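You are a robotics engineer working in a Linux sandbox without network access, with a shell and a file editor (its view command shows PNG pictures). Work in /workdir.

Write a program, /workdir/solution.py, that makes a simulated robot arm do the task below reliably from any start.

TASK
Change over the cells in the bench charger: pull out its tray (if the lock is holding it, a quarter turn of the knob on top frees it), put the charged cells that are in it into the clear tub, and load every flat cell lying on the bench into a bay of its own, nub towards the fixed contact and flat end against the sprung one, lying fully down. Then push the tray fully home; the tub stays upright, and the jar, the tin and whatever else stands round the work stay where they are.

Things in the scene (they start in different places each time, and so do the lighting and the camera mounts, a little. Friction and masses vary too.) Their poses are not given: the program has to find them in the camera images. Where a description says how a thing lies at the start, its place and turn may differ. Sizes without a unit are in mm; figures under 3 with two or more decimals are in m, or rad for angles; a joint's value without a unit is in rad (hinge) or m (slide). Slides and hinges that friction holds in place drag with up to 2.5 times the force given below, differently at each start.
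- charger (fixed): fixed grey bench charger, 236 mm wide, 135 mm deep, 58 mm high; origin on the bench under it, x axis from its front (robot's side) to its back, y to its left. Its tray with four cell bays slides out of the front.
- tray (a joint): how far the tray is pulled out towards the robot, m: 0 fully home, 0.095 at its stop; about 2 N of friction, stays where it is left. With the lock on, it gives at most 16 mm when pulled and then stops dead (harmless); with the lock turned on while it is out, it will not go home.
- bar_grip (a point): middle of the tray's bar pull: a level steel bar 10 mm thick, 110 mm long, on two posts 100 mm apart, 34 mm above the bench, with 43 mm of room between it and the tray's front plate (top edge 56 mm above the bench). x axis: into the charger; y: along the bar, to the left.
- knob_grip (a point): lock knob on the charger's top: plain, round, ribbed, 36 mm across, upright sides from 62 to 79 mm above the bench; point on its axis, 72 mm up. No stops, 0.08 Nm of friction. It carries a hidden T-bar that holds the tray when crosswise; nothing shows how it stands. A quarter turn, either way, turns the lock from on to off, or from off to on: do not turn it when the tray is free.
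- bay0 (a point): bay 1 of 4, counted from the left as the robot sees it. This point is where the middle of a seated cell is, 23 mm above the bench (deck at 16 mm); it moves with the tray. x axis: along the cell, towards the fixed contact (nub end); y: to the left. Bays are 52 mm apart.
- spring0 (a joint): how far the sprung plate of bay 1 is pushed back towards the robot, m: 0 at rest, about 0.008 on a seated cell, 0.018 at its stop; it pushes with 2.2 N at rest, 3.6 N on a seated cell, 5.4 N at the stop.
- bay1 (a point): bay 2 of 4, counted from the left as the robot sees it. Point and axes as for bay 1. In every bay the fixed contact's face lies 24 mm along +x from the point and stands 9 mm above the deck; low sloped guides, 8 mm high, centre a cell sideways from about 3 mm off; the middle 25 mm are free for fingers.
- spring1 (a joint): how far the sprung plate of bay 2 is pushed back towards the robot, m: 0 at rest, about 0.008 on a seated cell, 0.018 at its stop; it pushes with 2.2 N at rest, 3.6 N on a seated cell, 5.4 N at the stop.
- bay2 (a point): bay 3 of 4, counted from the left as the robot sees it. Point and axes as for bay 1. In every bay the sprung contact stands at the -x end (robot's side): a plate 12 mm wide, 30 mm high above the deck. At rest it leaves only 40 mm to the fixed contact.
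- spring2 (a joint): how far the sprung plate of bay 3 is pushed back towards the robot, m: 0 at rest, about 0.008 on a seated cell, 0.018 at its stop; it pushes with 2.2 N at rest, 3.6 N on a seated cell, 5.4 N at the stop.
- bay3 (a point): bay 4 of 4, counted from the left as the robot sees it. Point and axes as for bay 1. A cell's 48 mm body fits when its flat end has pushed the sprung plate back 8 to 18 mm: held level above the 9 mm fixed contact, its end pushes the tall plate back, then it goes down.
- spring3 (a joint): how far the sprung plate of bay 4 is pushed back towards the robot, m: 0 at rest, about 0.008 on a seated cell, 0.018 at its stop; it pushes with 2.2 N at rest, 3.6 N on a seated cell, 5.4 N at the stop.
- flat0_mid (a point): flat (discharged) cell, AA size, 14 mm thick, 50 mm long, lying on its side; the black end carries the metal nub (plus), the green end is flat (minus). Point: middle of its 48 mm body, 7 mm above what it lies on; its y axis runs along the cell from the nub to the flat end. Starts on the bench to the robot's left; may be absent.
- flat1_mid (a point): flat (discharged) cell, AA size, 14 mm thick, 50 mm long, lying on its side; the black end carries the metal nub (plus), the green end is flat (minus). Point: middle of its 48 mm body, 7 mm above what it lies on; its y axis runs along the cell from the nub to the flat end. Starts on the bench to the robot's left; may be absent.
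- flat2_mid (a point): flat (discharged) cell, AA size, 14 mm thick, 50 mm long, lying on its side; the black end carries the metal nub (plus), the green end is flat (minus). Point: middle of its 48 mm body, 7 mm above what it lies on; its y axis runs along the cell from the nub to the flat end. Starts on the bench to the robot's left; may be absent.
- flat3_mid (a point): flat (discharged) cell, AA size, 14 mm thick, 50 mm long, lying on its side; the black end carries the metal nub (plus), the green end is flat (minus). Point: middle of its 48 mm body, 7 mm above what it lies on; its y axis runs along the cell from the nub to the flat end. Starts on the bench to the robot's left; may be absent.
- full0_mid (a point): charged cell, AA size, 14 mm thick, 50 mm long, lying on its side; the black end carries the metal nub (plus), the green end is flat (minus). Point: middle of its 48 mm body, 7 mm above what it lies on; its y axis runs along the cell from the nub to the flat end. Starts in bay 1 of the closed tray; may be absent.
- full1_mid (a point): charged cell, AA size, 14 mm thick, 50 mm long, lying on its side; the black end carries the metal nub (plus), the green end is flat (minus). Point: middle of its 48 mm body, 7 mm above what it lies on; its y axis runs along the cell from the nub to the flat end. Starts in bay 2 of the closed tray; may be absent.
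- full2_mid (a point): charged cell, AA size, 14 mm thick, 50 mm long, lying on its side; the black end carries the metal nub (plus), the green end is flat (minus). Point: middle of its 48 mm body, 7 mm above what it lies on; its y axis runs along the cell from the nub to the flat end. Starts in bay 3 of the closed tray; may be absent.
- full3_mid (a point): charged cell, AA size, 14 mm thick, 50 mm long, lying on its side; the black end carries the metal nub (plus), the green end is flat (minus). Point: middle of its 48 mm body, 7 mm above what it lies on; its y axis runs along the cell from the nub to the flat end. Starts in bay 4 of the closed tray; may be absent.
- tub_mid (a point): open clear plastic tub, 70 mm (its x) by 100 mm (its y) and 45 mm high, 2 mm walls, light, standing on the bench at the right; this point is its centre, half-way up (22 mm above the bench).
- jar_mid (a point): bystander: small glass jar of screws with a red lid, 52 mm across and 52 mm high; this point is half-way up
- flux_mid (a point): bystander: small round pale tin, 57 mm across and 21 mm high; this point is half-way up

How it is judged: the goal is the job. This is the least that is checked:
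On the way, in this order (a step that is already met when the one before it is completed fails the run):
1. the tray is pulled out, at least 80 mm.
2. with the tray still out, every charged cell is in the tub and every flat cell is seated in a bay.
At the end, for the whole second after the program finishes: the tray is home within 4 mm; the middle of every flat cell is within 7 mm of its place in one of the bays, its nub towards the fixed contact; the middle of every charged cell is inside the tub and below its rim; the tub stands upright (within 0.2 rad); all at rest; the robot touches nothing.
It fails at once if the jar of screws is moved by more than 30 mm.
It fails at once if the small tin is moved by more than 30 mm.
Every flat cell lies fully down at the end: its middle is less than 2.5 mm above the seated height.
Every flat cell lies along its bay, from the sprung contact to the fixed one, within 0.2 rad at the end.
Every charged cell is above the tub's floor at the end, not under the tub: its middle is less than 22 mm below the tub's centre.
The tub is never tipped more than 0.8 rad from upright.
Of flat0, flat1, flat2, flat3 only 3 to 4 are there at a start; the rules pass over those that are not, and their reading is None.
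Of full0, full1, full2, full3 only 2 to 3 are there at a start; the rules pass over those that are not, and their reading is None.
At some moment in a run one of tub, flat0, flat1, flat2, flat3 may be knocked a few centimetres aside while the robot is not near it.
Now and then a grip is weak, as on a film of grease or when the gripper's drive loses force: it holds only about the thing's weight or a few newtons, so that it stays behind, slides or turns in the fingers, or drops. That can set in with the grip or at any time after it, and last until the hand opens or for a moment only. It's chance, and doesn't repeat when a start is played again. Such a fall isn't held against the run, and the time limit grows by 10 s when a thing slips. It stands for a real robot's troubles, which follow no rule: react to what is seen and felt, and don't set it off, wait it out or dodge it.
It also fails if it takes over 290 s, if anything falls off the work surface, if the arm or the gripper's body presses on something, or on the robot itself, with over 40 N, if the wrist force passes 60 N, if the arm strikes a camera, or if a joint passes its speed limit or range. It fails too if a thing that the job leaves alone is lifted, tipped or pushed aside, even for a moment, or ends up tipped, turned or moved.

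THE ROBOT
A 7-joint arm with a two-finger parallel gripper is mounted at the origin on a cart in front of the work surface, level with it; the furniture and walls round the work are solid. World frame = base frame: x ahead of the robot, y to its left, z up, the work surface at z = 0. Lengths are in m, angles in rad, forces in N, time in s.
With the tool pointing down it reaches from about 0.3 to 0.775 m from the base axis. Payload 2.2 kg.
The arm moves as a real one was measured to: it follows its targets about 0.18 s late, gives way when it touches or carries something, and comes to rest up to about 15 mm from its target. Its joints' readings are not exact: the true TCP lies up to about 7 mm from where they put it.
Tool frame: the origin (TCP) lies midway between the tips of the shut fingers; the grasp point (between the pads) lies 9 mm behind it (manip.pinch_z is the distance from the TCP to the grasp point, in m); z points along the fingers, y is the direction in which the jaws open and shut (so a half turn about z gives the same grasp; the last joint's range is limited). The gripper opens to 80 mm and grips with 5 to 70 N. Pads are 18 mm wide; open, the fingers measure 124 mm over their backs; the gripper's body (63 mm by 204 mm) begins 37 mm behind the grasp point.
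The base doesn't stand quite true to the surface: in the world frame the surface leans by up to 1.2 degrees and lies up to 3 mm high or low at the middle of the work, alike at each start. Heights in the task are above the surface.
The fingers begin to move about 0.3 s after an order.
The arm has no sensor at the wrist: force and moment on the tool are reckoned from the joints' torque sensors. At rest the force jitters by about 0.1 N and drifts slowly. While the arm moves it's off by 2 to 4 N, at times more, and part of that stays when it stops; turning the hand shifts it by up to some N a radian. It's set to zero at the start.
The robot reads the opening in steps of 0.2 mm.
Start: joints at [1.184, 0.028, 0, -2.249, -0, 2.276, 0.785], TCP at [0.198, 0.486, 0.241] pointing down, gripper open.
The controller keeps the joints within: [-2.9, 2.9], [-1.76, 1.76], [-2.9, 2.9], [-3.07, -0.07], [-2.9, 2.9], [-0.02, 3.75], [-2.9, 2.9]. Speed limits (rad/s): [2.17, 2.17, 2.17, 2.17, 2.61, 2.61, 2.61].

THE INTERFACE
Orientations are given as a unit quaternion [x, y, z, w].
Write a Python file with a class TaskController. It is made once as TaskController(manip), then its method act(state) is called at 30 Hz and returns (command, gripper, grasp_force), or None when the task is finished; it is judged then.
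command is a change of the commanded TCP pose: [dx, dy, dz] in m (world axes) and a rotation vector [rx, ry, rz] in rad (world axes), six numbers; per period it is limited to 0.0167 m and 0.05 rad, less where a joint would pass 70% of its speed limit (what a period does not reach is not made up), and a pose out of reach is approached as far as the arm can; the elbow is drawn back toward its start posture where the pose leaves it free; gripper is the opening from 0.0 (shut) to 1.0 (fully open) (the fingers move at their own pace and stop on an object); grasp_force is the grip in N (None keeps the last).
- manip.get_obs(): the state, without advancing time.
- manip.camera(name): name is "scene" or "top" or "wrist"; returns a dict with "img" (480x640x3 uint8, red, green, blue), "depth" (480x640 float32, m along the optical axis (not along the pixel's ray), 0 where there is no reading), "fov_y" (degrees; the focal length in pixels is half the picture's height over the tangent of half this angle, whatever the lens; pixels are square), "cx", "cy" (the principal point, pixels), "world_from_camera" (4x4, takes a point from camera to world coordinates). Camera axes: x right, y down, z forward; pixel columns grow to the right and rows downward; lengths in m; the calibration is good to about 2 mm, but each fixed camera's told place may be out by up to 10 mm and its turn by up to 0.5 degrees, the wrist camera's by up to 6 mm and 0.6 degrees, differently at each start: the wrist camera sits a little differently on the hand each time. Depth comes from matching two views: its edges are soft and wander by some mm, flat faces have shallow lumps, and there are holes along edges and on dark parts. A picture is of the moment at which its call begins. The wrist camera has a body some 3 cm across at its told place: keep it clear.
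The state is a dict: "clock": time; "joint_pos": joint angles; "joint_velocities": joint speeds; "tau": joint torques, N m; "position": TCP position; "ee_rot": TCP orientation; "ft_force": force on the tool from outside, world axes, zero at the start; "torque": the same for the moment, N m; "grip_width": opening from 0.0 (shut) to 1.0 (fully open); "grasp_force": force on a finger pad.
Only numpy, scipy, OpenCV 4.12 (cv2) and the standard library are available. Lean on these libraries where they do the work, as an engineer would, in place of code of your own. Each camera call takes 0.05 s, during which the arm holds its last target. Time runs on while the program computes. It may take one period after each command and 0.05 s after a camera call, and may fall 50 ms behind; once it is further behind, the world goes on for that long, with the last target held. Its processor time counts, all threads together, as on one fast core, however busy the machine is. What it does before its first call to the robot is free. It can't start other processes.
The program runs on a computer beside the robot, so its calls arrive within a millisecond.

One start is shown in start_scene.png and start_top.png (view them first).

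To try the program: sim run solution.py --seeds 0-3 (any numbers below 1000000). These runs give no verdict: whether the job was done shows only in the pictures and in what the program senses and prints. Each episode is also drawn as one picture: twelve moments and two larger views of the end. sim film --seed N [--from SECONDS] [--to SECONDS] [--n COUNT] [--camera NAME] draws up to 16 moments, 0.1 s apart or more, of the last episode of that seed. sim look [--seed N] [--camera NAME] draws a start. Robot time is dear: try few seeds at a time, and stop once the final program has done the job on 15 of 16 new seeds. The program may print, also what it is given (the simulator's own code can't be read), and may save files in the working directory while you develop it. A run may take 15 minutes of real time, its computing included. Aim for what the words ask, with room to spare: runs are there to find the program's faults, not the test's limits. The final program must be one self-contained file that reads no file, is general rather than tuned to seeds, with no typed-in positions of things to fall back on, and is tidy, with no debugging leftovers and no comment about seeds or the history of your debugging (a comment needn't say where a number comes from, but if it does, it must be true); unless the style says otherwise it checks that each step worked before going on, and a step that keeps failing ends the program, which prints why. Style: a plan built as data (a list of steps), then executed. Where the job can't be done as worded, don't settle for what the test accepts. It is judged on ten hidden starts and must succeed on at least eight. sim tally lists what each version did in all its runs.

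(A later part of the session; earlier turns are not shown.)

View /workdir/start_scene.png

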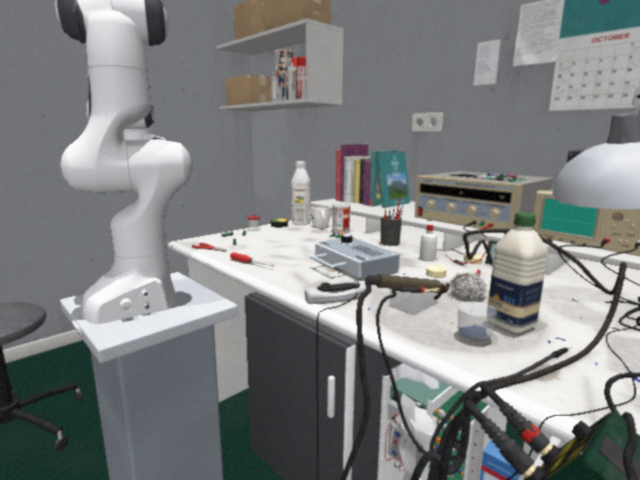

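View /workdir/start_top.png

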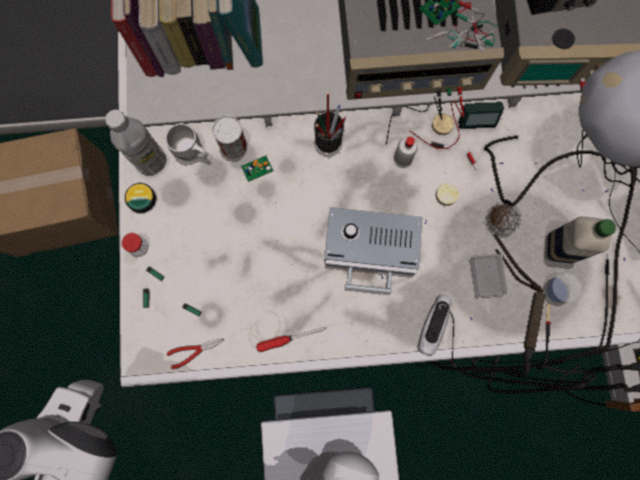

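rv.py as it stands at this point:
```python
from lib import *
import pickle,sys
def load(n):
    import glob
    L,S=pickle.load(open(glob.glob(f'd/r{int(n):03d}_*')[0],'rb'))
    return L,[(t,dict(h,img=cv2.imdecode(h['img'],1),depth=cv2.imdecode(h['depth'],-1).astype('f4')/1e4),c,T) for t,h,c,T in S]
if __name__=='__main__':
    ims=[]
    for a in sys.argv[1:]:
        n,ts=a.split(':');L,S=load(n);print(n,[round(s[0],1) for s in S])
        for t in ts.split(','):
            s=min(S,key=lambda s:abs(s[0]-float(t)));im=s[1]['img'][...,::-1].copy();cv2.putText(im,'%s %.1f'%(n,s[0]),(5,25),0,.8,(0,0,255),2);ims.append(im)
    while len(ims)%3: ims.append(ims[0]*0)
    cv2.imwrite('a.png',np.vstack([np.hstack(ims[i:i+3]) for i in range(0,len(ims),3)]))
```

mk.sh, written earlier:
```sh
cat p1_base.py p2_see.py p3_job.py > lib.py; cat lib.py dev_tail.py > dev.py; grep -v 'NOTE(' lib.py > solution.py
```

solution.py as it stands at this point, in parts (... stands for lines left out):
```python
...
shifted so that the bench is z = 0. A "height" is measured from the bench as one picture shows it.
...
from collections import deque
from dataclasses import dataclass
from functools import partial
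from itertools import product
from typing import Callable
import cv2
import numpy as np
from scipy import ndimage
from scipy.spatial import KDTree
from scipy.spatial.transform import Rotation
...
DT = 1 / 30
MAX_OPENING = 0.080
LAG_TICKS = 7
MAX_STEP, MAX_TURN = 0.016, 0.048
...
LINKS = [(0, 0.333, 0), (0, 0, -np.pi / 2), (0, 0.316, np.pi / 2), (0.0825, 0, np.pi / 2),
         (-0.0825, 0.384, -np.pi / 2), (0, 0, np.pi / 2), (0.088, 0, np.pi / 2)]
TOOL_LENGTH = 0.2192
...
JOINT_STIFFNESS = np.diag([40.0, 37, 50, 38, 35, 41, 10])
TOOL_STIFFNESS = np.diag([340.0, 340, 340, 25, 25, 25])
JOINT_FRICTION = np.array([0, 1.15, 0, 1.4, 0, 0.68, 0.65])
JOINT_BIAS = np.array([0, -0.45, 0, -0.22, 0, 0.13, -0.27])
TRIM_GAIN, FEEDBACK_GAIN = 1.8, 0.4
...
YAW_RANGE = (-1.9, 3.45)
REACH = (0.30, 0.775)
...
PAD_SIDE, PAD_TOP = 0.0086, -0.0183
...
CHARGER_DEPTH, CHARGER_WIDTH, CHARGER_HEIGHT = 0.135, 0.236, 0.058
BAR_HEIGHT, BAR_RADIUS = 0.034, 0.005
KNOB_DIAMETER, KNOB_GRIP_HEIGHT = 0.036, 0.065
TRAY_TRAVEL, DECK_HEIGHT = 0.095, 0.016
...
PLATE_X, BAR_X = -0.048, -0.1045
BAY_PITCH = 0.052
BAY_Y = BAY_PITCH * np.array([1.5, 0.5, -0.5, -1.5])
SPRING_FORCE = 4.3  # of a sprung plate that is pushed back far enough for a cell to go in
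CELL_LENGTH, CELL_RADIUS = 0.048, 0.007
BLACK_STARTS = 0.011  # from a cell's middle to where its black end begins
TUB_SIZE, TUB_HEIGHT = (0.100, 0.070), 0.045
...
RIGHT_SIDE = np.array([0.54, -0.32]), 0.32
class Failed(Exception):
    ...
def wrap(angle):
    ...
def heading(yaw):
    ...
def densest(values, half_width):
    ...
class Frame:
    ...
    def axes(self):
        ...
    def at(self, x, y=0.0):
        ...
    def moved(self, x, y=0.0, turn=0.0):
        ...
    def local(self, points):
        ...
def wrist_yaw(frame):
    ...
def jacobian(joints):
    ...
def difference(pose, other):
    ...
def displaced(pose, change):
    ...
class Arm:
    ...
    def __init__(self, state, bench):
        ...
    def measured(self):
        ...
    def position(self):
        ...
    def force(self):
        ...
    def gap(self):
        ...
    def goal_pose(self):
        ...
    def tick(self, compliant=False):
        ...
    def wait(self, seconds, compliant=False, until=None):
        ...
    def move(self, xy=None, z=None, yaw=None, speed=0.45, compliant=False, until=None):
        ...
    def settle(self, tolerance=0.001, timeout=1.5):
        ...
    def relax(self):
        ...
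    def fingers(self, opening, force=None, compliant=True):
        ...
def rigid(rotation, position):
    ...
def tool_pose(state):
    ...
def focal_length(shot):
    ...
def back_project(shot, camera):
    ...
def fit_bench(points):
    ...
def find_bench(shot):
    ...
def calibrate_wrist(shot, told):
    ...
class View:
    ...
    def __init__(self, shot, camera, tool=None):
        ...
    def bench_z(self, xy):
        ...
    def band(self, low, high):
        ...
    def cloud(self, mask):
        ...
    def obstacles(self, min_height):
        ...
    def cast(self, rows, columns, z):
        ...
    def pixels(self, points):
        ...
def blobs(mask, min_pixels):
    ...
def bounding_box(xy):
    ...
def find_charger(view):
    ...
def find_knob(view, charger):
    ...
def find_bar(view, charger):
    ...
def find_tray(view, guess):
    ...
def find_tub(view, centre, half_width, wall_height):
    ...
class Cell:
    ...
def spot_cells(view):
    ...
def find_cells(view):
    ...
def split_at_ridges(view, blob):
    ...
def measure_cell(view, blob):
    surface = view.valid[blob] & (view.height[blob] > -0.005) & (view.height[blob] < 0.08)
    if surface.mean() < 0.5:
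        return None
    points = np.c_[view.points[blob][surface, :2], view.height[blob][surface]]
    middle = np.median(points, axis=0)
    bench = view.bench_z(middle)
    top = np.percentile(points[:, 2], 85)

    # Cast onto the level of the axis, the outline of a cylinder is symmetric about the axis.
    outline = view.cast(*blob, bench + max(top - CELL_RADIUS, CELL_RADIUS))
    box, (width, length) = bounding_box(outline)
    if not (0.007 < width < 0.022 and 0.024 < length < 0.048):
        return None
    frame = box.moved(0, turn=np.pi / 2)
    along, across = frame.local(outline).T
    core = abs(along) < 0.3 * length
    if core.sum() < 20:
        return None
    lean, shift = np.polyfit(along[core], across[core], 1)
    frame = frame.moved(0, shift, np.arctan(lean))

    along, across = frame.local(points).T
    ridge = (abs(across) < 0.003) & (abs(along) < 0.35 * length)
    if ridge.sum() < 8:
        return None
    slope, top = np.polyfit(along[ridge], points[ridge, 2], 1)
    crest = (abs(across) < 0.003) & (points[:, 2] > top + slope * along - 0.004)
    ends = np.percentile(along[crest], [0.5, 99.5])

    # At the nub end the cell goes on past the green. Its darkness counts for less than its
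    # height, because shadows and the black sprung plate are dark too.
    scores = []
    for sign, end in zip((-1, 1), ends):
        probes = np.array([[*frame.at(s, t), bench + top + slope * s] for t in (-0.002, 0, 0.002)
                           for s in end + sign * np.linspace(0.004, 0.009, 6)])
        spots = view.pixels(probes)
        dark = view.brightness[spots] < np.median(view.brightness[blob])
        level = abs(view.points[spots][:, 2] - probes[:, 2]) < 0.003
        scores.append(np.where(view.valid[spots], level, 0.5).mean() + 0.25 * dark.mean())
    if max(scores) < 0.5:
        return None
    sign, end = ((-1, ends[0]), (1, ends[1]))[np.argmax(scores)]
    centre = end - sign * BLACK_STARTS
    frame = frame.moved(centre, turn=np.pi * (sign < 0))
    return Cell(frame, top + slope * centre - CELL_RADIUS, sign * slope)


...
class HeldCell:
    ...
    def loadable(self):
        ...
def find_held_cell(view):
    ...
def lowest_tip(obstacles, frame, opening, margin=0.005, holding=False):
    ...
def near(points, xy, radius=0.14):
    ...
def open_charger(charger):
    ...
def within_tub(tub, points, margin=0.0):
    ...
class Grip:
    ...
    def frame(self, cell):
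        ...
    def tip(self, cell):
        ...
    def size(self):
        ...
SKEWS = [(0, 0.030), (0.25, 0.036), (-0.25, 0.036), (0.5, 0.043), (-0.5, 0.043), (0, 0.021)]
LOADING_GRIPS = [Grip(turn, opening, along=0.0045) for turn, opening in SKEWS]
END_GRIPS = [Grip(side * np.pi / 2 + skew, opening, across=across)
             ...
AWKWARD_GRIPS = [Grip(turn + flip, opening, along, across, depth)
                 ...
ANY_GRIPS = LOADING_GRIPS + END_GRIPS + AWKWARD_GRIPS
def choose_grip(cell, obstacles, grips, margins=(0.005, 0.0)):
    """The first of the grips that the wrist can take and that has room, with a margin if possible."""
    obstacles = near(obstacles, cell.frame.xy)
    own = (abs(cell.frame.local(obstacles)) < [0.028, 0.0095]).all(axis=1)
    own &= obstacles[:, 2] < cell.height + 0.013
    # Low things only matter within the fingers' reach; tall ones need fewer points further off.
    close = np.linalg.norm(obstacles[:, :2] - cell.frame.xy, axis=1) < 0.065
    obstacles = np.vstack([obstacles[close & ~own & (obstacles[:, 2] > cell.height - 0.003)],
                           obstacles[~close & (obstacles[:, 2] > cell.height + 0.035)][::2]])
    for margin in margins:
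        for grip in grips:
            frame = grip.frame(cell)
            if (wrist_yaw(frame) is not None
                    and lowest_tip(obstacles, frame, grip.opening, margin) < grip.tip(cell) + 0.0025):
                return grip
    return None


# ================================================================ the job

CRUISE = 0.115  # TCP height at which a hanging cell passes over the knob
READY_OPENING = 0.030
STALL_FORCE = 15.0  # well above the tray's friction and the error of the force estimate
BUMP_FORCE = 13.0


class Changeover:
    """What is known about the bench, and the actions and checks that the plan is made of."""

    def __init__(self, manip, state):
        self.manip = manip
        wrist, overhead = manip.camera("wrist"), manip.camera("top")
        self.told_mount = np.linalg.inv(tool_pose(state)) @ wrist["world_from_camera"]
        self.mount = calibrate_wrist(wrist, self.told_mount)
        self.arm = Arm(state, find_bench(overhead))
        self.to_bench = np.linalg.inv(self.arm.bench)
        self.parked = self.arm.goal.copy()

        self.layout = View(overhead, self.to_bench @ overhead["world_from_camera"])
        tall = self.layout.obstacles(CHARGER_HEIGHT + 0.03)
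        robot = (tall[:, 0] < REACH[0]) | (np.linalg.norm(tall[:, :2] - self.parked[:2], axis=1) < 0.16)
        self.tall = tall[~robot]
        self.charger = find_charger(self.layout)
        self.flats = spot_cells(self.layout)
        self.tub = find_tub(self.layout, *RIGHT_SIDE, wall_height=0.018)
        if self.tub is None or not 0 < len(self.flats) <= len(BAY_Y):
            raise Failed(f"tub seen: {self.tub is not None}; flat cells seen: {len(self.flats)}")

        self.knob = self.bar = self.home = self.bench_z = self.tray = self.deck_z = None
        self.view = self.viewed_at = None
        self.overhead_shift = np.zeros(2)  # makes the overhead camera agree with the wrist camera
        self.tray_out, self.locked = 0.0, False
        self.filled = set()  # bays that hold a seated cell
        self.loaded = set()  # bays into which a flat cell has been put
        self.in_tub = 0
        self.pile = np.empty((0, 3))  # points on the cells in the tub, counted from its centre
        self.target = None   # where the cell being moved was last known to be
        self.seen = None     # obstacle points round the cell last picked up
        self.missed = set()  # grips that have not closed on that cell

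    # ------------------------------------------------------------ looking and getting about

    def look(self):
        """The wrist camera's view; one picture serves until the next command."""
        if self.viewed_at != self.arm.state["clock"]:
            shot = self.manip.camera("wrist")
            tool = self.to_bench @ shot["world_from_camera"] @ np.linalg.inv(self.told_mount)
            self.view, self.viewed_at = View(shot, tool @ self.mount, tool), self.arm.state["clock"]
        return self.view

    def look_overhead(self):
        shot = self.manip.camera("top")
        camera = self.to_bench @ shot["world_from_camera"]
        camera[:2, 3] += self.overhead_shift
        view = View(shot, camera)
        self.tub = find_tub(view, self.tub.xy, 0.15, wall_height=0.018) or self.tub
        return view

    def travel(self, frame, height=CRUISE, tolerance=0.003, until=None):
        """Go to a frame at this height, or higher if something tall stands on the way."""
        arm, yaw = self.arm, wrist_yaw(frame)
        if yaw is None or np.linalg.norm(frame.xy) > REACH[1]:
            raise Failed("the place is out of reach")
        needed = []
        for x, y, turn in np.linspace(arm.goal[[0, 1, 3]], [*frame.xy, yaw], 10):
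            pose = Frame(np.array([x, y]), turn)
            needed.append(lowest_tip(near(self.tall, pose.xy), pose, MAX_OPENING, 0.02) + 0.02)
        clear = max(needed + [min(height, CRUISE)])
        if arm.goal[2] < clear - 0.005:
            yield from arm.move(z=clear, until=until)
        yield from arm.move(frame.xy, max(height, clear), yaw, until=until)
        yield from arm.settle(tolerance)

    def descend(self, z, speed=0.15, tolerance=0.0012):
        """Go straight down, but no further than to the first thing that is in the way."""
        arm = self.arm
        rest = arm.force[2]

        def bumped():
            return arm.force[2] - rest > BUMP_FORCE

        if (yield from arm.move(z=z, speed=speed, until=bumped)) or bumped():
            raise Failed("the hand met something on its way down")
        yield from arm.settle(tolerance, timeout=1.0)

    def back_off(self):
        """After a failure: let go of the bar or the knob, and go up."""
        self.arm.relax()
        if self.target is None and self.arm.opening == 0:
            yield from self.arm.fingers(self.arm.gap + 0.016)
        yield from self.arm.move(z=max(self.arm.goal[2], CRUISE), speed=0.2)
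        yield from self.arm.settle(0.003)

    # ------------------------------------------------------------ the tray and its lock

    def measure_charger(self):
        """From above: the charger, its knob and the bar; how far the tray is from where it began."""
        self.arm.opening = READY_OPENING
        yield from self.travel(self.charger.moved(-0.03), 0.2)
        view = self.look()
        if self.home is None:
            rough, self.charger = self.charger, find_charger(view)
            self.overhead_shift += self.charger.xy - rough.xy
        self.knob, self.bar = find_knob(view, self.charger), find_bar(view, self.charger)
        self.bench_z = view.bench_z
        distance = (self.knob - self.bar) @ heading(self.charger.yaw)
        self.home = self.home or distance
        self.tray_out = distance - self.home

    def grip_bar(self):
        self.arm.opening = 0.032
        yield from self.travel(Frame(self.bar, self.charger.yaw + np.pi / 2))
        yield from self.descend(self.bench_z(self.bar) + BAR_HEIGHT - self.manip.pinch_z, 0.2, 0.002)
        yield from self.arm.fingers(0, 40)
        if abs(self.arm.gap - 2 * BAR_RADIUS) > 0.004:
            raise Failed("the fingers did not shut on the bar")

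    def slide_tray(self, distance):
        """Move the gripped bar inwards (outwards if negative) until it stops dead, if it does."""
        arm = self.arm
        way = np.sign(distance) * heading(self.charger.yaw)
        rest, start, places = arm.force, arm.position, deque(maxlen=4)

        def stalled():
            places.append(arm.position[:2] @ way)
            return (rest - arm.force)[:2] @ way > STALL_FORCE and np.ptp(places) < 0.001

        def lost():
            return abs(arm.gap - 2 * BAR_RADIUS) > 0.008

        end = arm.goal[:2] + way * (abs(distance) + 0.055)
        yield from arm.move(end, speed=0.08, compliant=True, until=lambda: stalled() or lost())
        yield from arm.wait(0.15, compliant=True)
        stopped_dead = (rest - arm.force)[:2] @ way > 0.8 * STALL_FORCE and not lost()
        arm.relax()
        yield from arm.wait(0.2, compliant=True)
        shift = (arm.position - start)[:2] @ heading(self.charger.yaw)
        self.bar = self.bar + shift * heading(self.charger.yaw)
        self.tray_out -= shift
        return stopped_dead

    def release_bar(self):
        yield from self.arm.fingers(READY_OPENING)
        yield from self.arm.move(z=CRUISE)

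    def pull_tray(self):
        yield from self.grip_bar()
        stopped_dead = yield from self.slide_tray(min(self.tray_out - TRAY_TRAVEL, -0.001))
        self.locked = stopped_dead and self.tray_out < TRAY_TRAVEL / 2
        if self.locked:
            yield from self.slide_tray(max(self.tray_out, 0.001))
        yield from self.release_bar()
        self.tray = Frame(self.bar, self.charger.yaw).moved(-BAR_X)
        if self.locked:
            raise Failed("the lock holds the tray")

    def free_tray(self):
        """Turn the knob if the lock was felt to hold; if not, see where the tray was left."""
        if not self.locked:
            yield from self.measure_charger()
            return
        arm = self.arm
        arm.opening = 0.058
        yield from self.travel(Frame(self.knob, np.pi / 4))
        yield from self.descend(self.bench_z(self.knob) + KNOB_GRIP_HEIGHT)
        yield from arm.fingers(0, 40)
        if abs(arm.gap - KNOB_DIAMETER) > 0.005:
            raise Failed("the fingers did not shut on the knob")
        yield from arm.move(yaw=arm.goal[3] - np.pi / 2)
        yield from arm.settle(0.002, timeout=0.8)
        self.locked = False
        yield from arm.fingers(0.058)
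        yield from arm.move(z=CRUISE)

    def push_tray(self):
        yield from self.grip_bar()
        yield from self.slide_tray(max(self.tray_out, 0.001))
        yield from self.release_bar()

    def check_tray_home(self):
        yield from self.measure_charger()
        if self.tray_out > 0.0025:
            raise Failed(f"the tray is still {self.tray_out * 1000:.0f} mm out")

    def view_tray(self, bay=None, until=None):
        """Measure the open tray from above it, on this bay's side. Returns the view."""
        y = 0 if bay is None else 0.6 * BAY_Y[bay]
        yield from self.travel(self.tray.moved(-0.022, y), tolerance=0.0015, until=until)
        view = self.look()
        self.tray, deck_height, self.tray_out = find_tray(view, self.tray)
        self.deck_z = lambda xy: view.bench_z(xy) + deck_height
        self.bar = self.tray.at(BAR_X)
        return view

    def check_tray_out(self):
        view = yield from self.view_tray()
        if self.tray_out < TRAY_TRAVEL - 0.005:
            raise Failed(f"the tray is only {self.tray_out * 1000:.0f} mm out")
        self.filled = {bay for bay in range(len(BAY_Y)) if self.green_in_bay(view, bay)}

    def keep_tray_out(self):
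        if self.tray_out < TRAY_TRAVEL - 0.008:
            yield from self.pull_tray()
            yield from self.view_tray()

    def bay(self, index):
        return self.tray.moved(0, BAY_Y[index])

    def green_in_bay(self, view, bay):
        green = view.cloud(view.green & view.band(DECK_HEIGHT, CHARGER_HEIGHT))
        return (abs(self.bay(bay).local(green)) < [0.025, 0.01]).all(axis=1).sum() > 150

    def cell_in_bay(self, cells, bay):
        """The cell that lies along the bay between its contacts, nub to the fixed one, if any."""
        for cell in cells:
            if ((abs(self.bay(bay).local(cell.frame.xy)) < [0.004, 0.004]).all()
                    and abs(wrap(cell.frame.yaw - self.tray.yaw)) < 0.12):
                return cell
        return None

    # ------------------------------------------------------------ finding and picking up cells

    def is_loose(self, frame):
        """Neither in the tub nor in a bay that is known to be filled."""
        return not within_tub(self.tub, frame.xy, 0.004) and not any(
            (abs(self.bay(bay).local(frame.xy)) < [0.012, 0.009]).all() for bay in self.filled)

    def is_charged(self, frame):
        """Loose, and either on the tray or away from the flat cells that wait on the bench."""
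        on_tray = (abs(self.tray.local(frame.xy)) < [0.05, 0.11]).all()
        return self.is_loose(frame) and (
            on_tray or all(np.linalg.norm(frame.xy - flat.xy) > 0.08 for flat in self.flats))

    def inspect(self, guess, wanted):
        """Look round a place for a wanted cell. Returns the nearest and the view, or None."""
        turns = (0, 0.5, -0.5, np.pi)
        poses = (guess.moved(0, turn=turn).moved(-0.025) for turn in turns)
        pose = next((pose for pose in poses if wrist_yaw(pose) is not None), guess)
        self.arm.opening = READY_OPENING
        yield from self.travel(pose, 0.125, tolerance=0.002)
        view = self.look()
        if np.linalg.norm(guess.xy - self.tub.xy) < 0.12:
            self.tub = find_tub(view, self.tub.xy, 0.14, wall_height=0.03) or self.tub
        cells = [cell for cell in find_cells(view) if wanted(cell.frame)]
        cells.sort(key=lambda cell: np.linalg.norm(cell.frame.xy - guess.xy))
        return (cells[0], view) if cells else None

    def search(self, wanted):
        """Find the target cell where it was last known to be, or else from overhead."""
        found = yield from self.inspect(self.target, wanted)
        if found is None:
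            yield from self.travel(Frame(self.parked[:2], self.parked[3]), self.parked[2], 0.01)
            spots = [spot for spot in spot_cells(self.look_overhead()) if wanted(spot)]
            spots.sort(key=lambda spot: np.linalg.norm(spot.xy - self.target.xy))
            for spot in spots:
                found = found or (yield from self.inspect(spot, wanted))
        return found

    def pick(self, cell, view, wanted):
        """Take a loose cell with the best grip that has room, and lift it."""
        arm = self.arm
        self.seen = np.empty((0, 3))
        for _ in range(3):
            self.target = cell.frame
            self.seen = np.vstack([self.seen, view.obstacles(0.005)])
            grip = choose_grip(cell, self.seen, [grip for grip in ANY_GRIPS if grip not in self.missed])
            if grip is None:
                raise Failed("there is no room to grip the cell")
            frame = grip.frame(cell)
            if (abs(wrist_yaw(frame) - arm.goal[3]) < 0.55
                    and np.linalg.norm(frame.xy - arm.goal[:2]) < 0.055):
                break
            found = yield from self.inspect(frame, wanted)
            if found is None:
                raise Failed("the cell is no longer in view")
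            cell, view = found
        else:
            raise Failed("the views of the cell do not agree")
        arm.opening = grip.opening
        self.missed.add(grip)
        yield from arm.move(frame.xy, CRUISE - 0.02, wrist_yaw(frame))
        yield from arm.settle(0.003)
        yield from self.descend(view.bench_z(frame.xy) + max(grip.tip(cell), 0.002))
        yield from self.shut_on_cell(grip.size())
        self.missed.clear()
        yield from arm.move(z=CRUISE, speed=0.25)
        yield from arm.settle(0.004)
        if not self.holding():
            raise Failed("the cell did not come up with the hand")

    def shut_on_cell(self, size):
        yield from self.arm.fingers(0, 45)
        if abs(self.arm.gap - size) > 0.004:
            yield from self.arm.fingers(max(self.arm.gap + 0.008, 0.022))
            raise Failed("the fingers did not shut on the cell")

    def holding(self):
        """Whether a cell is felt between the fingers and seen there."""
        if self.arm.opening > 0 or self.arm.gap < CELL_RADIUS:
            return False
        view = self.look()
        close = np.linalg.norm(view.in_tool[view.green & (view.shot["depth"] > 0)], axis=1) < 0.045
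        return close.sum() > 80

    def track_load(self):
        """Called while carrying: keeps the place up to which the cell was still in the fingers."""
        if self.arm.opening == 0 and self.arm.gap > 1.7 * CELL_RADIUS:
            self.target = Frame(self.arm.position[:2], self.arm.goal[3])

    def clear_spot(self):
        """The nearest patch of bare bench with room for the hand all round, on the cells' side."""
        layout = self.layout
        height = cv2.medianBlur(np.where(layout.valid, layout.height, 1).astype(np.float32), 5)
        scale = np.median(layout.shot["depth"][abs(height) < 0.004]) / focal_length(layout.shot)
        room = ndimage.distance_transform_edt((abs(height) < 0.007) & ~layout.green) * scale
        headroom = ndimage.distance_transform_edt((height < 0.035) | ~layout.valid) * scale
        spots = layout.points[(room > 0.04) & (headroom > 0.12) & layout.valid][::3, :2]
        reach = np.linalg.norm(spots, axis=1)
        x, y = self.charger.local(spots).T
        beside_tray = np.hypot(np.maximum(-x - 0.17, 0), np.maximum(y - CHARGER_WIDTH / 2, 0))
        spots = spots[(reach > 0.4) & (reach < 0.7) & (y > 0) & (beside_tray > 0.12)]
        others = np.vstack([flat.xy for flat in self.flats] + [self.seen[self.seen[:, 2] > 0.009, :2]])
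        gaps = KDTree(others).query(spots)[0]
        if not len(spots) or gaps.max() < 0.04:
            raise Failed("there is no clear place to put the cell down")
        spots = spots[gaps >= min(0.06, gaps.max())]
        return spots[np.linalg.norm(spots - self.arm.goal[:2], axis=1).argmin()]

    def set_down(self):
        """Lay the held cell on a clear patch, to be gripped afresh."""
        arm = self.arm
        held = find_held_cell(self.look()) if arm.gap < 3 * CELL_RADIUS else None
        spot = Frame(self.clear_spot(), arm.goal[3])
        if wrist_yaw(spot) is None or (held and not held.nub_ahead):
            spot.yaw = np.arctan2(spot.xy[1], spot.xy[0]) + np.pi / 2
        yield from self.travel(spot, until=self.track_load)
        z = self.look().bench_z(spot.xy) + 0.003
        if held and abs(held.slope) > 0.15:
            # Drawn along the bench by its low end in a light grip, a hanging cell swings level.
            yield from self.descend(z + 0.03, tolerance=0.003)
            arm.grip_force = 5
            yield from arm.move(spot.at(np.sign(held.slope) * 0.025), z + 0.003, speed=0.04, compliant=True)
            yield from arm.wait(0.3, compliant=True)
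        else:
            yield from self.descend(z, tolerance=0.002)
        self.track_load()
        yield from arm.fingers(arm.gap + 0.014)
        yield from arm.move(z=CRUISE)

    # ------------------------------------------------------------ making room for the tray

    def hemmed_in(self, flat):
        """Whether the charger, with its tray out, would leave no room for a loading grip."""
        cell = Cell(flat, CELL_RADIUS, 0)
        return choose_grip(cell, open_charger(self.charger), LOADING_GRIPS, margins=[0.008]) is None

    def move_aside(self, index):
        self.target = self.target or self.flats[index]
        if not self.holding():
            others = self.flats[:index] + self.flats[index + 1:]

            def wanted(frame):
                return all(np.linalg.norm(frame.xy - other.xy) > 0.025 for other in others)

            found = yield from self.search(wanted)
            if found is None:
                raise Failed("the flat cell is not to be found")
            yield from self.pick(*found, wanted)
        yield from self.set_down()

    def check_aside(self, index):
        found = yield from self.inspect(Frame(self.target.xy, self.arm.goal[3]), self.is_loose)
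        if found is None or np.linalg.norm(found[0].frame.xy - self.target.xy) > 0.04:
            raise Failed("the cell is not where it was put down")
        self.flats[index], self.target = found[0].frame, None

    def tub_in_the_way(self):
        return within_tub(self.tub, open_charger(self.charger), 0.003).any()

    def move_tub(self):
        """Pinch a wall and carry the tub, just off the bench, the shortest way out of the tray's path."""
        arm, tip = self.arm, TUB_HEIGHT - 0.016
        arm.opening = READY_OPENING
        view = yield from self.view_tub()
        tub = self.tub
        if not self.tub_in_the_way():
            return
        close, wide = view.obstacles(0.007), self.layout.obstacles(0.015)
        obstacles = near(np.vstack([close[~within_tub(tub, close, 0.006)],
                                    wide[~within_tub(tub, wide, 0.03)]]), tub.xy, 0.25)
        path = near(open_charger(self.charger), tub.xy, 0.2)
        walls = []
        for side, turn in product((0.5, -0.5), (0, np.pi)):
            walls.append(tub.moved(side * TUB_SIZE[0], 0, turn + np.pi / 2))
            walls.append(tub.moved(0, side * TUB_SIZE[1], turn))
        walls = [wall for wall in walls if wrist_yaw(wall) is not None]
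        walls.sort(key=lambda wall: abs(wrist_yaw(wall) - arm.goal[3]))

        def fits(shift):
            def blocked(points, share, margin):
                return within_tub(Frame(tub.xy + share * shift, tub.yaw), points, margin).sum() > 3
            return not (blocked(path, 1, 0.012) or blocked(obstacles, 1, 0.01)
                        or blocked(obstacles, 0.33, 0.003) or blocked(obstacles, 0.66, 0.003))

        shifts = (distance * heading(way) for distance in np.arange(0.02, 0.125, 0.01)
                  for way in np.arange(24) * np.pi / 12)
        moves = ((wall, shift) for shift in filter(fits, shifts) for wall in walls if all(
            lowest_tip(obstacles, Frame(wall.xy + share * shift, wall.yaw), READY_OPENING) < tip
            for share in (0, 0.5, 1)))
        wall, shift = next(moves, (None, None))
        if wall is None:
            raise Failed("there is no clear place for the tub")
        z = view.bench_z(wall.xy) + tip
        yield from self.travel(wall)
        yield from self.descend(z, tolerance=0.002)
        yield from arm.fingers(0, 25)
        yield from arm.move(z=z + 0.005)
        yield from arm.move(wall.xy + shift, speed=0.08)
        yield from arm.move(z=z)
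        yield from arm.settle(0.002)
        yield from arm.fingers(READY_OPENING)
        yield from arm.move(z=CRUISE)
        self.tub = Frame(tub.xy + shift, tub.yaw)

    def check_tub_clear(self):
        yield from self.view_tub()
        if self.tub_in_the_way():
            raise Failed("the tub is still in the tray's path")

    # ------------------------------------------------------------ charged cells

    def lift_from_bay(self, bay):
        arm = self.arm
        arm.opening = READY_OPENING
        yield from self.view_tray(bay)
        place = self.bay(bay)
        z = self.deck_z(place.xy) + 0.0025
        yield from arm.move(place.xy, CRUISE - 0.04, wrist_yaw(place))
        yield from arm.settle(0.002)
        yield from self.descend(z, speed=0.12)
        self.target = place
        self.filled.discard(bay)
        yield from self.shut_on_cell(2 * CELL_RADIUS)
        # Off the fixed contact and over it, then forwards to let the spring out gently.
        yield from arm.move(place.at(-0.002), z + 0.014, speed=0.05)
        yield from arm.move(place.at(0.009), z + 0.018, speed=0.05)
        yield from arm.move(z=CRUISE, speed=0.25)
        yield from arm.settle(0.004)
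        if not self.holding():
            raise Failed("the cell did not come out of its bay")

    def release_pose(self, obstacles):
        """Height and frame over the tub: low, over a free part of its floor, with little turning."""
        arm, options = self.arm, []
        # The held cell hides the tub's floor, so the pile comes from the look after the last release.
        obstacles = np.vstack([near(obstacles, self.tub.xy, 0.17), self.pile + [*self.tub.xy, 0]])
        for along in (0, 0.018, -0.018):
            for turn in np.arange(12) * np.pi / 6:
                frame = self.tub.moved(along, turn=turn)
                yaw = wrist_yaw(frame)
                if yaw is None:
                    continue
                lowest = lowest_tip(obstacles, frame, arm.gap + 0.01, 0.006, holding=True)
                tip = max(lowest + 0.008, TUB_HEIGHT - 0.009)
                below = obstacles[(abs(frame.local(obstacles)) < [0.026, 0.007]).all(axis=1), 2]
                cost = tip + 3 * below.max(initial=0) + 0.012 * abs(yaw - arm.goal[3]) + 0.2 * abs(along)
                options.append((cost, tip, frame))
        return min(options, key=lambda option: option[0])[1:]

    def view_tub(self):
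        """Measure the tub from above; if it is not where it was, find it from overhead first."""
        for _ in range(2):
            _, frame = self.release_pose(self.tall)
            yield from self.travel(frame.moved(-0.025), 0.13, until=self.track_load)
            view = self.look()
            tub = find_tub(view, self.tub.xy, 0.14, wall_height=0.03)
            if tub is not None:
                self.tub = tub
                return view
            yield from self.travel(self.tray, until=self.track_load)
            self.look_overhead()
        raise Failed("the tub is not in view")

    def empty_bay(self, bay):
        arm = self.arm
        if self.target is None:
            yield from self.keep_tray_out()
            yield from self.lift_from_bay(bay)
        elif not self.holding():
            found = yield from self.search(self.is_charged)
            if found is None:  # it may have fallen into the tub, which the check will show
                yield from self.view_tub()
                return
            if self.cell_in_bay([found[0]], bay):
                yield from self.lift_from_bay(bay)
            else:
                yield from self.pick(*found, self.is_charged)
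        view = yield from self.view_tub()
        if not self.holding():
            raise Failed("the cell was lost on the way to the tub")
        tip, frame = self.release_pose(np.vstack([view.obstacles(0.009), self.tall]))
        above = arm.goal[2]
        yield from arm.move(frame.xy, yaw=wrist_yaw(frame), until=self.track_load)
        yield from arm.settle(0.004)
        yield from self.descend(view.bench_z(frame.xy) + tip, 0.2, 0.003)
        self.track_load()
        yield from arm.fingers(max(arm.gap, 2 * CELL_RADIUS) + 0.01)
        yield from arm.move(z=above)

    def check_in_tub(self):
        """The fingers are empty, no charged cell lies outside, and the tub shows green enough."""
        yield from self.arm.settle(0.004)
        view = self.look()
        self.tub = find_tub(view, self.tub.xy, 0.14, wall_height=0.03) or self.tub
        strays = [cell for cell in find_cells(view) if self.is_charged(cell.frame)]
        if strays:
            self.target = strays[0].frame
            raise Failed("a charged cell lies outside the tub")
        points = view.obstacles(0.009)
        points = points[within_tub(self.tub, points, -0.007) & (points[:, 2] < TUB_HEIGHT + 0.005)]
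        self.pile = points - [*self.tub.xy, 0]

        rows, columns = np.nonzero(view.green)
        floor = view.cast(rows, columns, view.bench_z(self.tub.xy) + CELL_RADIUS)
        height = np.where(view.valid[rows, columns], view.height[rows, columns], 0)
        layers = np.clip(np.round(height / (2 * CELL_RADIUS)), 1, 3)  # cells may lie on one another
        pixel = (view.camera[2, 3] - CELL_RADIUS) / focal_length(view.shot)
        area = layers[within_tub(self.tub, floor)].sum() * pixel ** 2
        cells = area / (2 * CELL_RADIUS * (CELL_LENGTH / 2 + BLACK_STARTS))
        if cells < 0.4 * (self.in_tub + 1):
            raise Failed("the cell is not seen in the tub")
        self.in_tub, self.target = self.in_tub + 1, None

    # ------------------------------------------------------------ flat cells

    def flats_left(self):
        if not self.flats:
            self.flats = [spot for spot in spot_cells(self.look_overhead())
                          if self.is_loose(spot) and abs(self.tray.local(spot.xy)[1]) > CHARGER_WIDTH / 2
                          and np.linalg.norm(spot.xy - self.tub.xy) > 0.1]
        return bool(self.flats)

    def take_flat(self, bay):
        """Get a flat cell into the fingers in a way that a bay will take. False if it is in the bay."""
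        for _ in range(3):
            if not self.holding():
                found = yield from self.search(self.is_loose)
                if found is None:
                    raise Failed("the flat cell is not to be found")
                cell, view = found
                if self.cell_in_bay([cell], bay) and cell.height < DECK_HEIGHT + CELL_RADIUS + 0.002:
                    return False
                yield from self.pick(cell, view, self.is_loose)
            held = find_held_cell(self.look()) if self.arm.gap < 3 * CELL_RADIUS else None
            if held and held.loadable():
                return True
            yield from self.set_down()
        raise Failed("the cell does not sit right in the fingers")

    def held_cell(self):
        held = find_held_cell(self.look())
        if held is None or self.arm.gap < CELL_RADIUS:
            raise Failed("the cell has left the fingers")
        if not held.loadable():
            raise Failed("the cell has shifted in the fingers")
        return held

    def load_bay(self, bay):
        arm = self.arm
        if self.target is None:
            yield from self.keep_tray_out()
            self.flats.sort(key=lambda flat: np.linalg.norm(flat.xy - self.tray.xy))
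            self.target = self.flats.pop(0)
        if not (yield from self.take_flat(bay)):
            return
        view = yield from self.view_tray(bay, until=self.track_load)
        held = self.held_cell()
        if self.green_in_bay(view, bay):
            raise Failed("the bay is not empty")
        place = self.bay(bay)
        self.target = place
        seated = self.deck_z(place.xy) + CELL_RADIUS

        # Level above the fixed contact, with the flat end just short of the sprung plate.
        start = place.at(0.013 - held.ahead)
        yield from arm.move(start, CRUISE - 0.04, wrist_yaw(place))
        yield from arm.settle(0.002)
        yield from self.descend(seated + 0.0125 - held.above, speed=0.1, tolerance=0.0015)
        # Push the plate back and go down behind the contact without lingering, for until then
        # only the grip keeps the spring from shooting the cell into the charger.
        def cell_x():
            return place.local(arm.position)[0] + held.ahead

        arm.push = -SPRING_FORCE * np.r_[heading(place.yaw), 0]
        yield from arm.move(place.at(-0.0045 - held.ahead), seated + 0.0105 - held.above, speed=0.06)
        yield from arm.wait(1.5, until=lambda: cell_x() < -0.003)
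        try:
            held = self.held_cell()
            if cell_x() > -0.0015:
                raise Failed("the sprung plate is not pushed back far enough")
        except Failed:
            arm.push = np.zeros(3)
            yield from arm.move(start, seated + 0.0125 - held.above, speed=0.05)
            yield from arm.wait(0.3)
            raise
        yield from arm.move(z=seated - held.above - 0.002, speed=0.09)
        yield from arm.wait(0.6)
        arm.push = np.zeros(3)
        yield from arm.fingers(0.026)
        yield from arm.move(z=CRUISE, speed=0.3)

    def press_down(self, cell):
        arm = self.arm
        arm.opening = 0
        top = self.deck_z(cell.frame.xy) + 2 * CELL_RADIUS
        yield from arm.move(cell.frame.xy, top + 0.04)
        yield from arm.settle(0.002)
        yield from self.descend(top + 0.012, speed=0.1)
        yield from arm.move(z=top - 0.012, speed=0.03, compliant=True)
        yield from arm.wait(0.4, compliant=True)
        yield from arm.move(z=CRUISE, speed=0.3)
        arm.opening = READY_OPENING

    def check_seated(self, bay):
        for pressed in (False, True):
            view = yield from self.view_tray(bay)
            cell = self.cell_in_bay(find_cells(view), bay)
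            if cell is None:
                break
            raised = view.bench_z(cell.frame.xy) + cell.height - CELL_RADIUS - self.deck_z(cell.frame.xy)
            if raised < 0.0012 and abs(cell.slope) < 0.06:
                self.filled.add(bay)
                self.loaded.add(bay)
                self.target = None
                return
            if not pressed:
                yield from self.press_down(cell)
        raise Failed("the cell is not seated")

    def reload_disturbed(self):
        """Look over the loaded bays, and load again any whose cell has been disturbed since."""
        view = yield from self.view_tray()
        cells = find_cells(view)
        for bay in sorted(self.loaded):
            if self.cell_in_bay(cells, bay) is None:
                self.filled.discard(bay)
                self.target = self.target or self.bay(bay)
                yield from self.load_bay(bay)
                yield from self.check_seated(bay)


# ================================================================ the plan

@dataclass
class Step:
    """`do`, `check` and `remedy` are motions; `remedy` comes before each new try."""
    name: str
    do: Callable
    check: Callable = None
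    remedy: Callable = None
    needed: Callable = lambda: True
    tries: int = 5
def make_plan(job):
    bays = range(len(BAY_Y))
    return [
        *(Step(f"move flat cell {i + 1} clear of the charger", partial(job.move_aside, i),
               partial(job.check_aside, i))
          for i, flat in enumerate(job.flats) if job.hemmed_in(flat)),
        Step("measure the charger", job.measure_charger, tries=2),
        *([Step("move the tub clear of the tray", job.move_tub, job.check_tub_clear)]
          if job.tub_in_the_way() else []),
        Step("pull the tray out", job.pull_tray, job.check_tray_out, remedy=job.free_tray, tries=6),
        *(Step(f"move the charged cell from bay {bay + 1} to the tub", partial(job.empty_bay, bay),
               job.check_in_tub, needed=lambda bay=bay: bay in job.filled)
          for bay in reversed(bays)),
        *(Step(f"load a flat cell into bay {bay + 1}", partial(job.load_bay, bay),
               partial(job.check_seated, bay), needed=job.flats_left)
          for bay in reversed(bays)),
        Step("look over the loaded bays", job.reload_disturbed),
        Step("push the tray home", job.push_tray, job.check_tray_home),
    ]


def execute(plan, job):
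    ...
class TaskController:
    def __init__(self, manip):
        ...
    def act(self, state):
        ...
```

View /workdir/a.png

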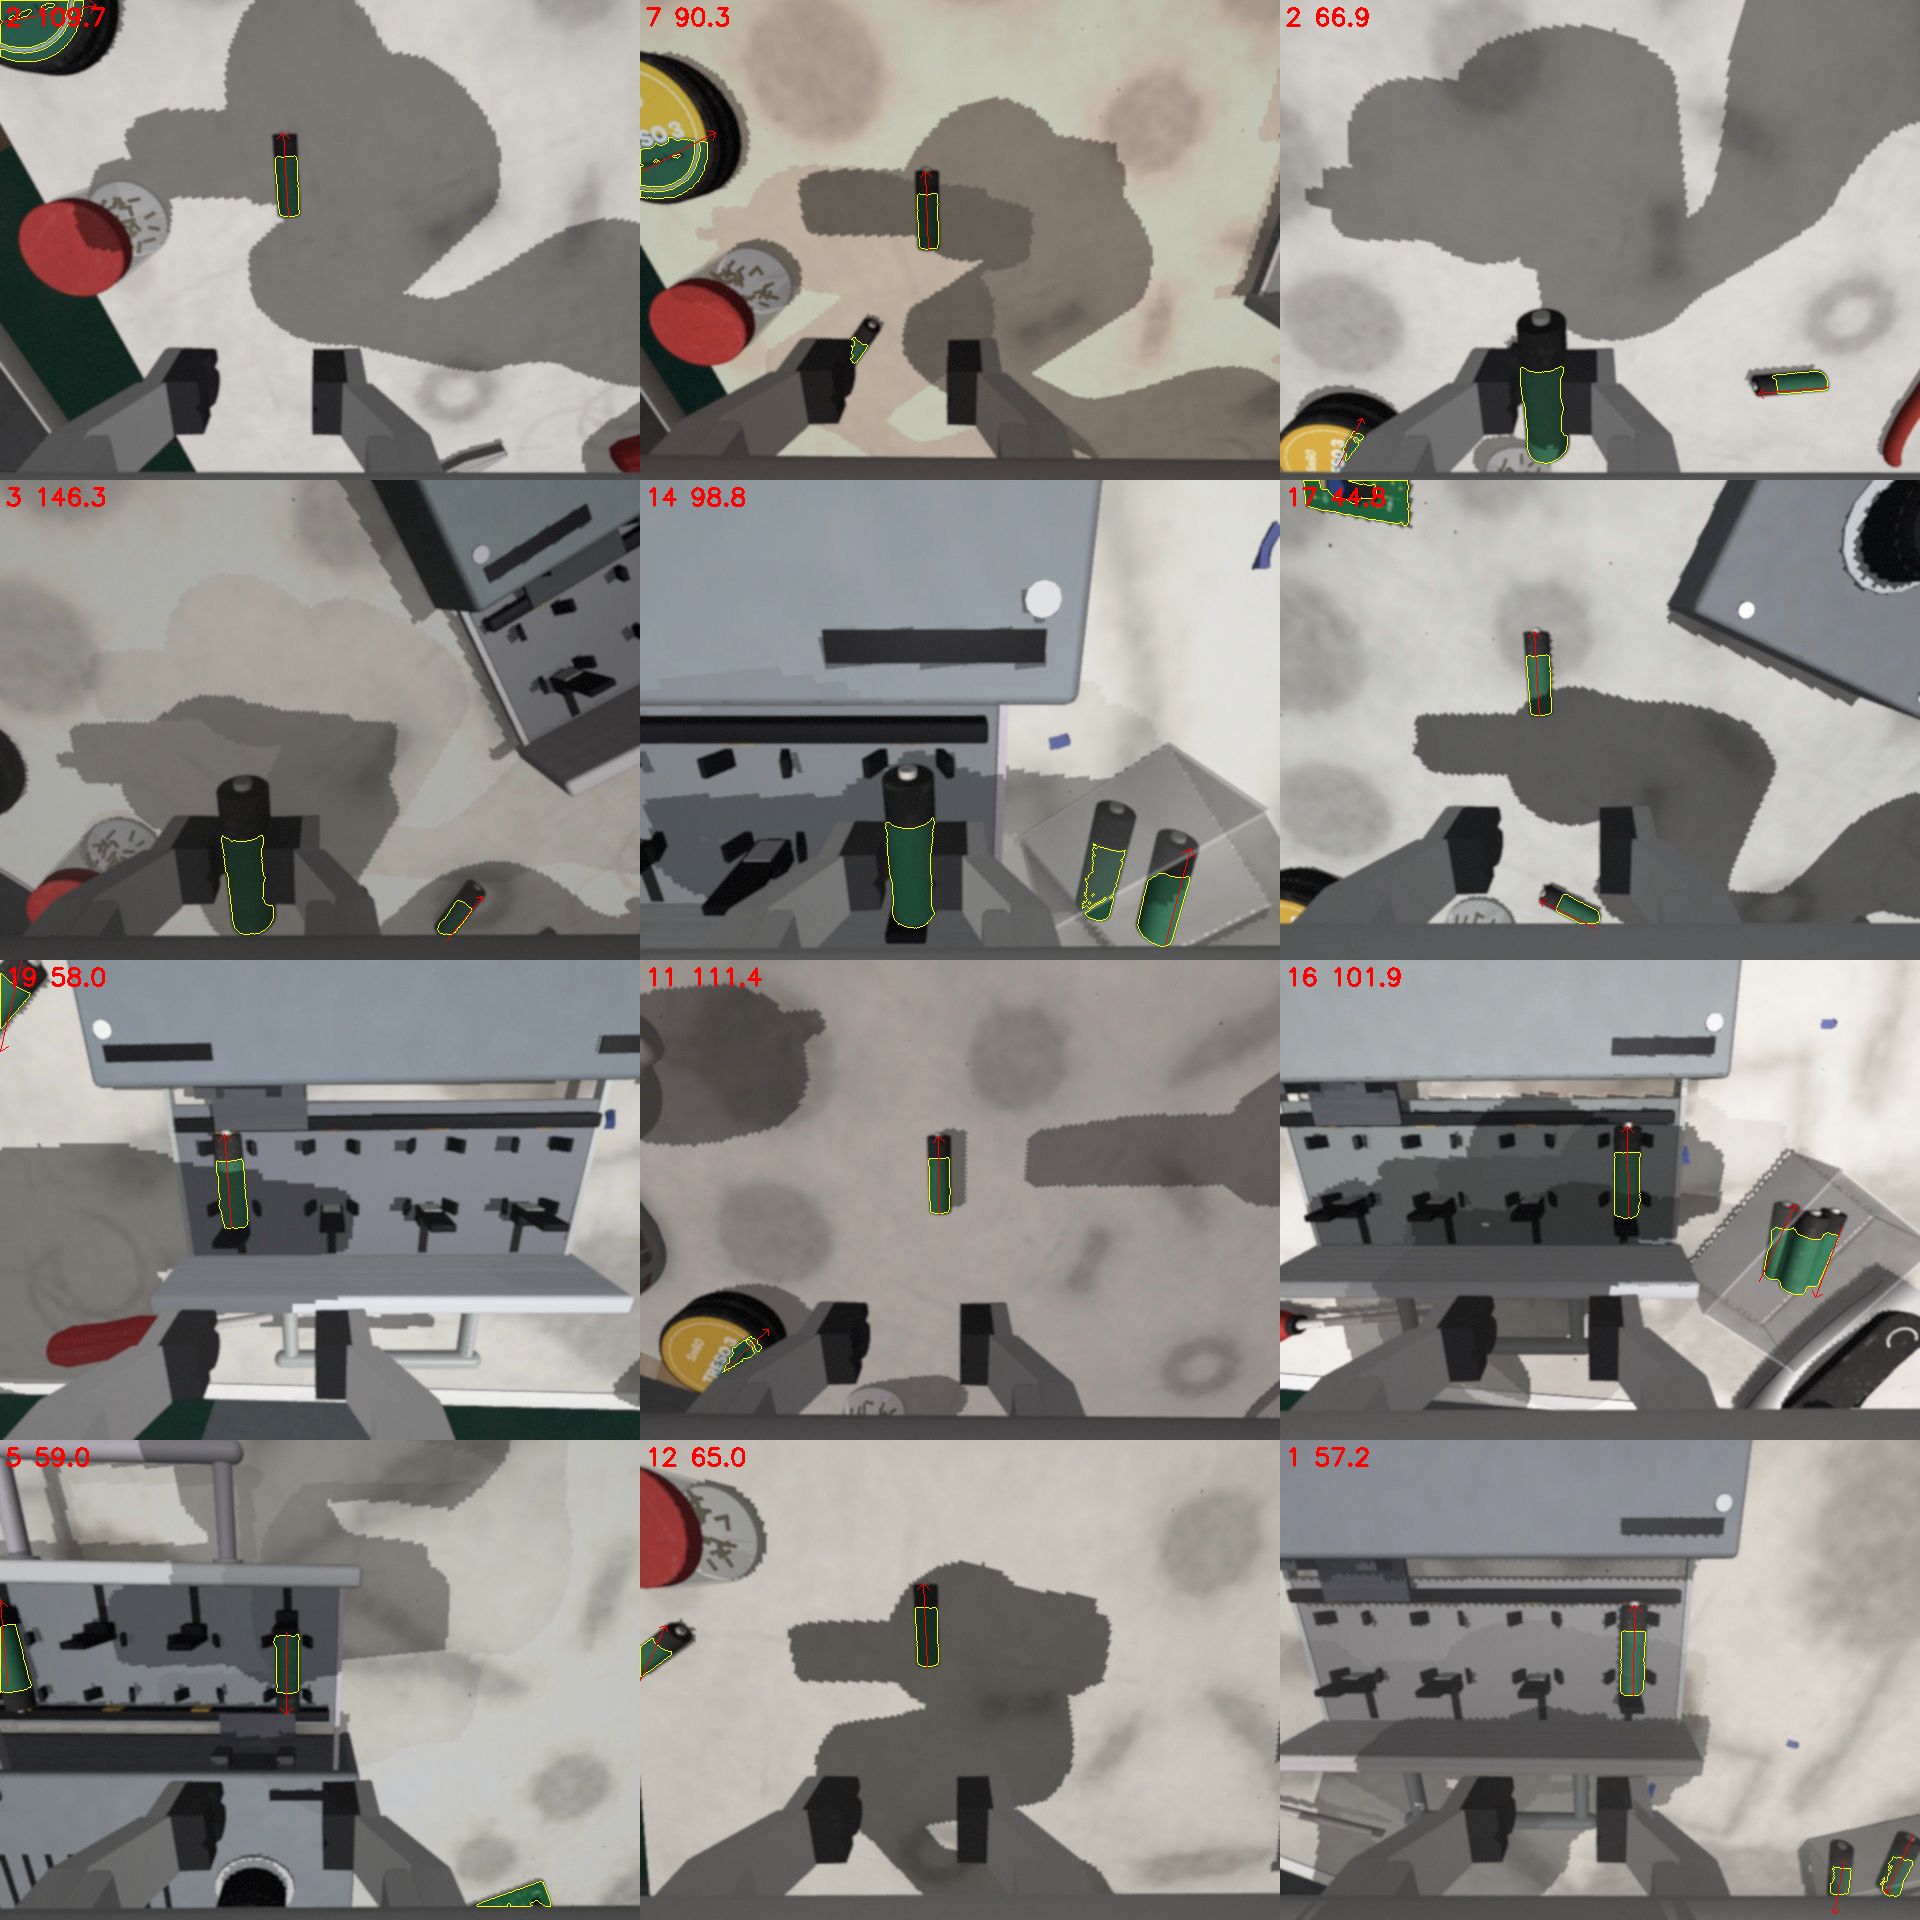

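```bash
cd /workdir; python3 - <<'E'
def rep(a,b,n=1):
    global s
    assert s.count(a)>=1,a
    s=s.replace(a,b)
s=open('p2_see.py').read()
rep("    if surface.mean() < 0.5:\n        return None\n    points = np.c_","    cut_off = any(index.min() < 2 or index.max() > size - 3 for index, size in zip(blob, view.valid.shape))\n    if cut_off or surface.mean() < 0.5:\n        return None\n    points = np.c_")
rep("0.007 < width < 0.022 and 0.024 < length < 0.048","0.009 < width < 0.022 and 0.026 < length < 0.048")
rep("    if max(scores) < 0.5:","    if max(scores) < 0.55 or np.ptp(scores) < 0.2:")
open('p2_see.py','w').write(s)
s=open('p3_job.py').read()
rep('''    def inspect(self, guess, wanted):''','''    def cells_like(self, view, wanted):
        """The wanted cells in a view. Off the charger, green above a cell's height is something else."""
        def plausible(cell):
            x, y = self.charger.local(cell.frame.xy)
            on_charger = abs(y) < CHARGER_WIDTH / 2 and -TRAY_TRAVEL < x + CHARGER_DEPTH / 2 < CHARGER_DEPTH
            return on_charger or cell.height < 2.5 * CELL_RADIUS

        return [cell for cell in find_cells(view) if plausible(cell) and wanted(cell.frame)]

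    def inspect(self, guess, wanted):''')
rep("        cells = [cell for cell in find_cells(view) if wanted(cell.frame)]\n","        cells = self.cells_like(view, wanted)\n")
rep("[cell for cell in find_cells(view) if self.is_charged(cell.frame)]","self.cells_like(view, self.is_charged)")
a=s.index("        for along in (0, 0.018");b=s.index("        return min(options")
s=s[:a]+'''        places = ((0, 0), (0.018, 0), (-0.018, 0), (0, 0.017), (0, -0.017))
        for place, turn in product(places, np.arange(12) * np.pi / 6):
            frame = self.tub.moved(*place, turn)
            yaw = wrist_yaw(frame)
            if yaw is None:
                continue
            lowest = lowest_tip(obstacles, frame, arm.gap + 0.01, 0.006, holding=True)
            tip = max(lowest + 0.008, TUB_HEIGHT - 0.009)
            below = obstacles[(abs(frame.local(obstacles)) < [0.026, 0.007]).all(axis=1), 2]
            ends = np.array([frame.at(-CELL_LENGTH / 2), frame.at(CELL_LENGTH / 2)])
            if within_tub(self.tub, ends, -0.009).all():
                cost = tip + 3 * below.max(initial=0) + 0.012 * abs(yaw - arm.goal[3]) + 0.2 * np.hypot(*place)
                options.append((cost, tip, frame))
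'''+s[b:]
rep("                cost = tip + 3 * below.max(initial=0) + 0.012 * abs(yaw - arm.goal[3]) + 0.2 * np.hypot(*place)\n                options.append((cost, tip, frame))","                detour = 0.012 * abs(yaw - arm.goal[3]) + 0.2 * np.hypot(*place)\n                options.append((tip + 3 * below.max(initial=0) + detour, tip, frame))")
rep("    tries: int = 5","    tries: int = 6")
rep("remedy=job.free_tray, tries=6)","remedy=job.free_tray)")
open('p3_job.py','w').write(s)
E
sh mk.sh; awk 'length>110{print FILENAME":"FNR": "length}' solution.py; grep -n "SC\b" solution.py
cat > t7.py <<'E'
from rv import *
import lib,glob
np.set_printoptions(precision=2,suppress=True,linewidth=200)
# Every cell near the picture's middle, and every cell in a bay, against the count of clean green patches.
tot=miss=bays=wrong=0;odd=[]
for f in sorted(glob.glob('d/r0*')):
    r=int(f[3:6])
    for s in load(r)[1]:
        if s[3] is None or s[3][2,3]<.09: continue
        v=View(*s[1:]);cs=find_cells(v);T=s[3];hand=Frame(T[:2,3],np.arctan2(T[1,0],T[0,0]))
        for b in blobs(v.green&v.valid,600):
            if b[0].min()>30 and b[0].max()<320 and b[1].min()>40 and b[1].max()<600:
                p=np.median(v.points[b],0);h=np.median(v.height[b])
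                if p[1]>-.17 and np.hypot(*p[:2])<.76:
                    tot+=1
                    if not any(np.linalg.norm(c.frame.xy-p[:2])<.012 for c in cs): miss+=1;print('miss',r,round(s[0],1),p,h,len(b[0]))
        for c in cs:
            if abs(c.height-.023)<.0015 and c.frame.xy[1]<.25 and abs(c.slope)<.04:
                bays+=1
                if np.cos(c.frame.yaw)<0: wrong+=1;print('wrong',r,round(s[0],1),c)
            elif c.frame.xy[1]>.3 and c.height>.012: print('odd',r,round(s[0],1),c.frame.xy,c.height)
print(tot,miss,bays,wrong)
E
python3 t7.py
```

```text
wrong 9 31.3 Cell(frame=Frame(xy=array([ 0.6 , -0.18]), yaw=np.float64(2.187810114514876)), height=np.float64(0.023139170537973375), slope=np.float64(-0.0015881128879786206))
miss 9 75.2 [ 0.64 -0.13  0.04] 0.03617928041744771 963
miss 9 87.7 [ 0.64 -0.13  0.04] 0.036345639106626186 967
wrong 14 68.3 Cell(frame=Frame(xy=array([ 0.56, -0.11]), yaw=np.float64(1.5796092327891542)), height=np.float64(0.02304031910372156), slope=np.float64(-0.0007423686831818455))
519 2 440 2
```

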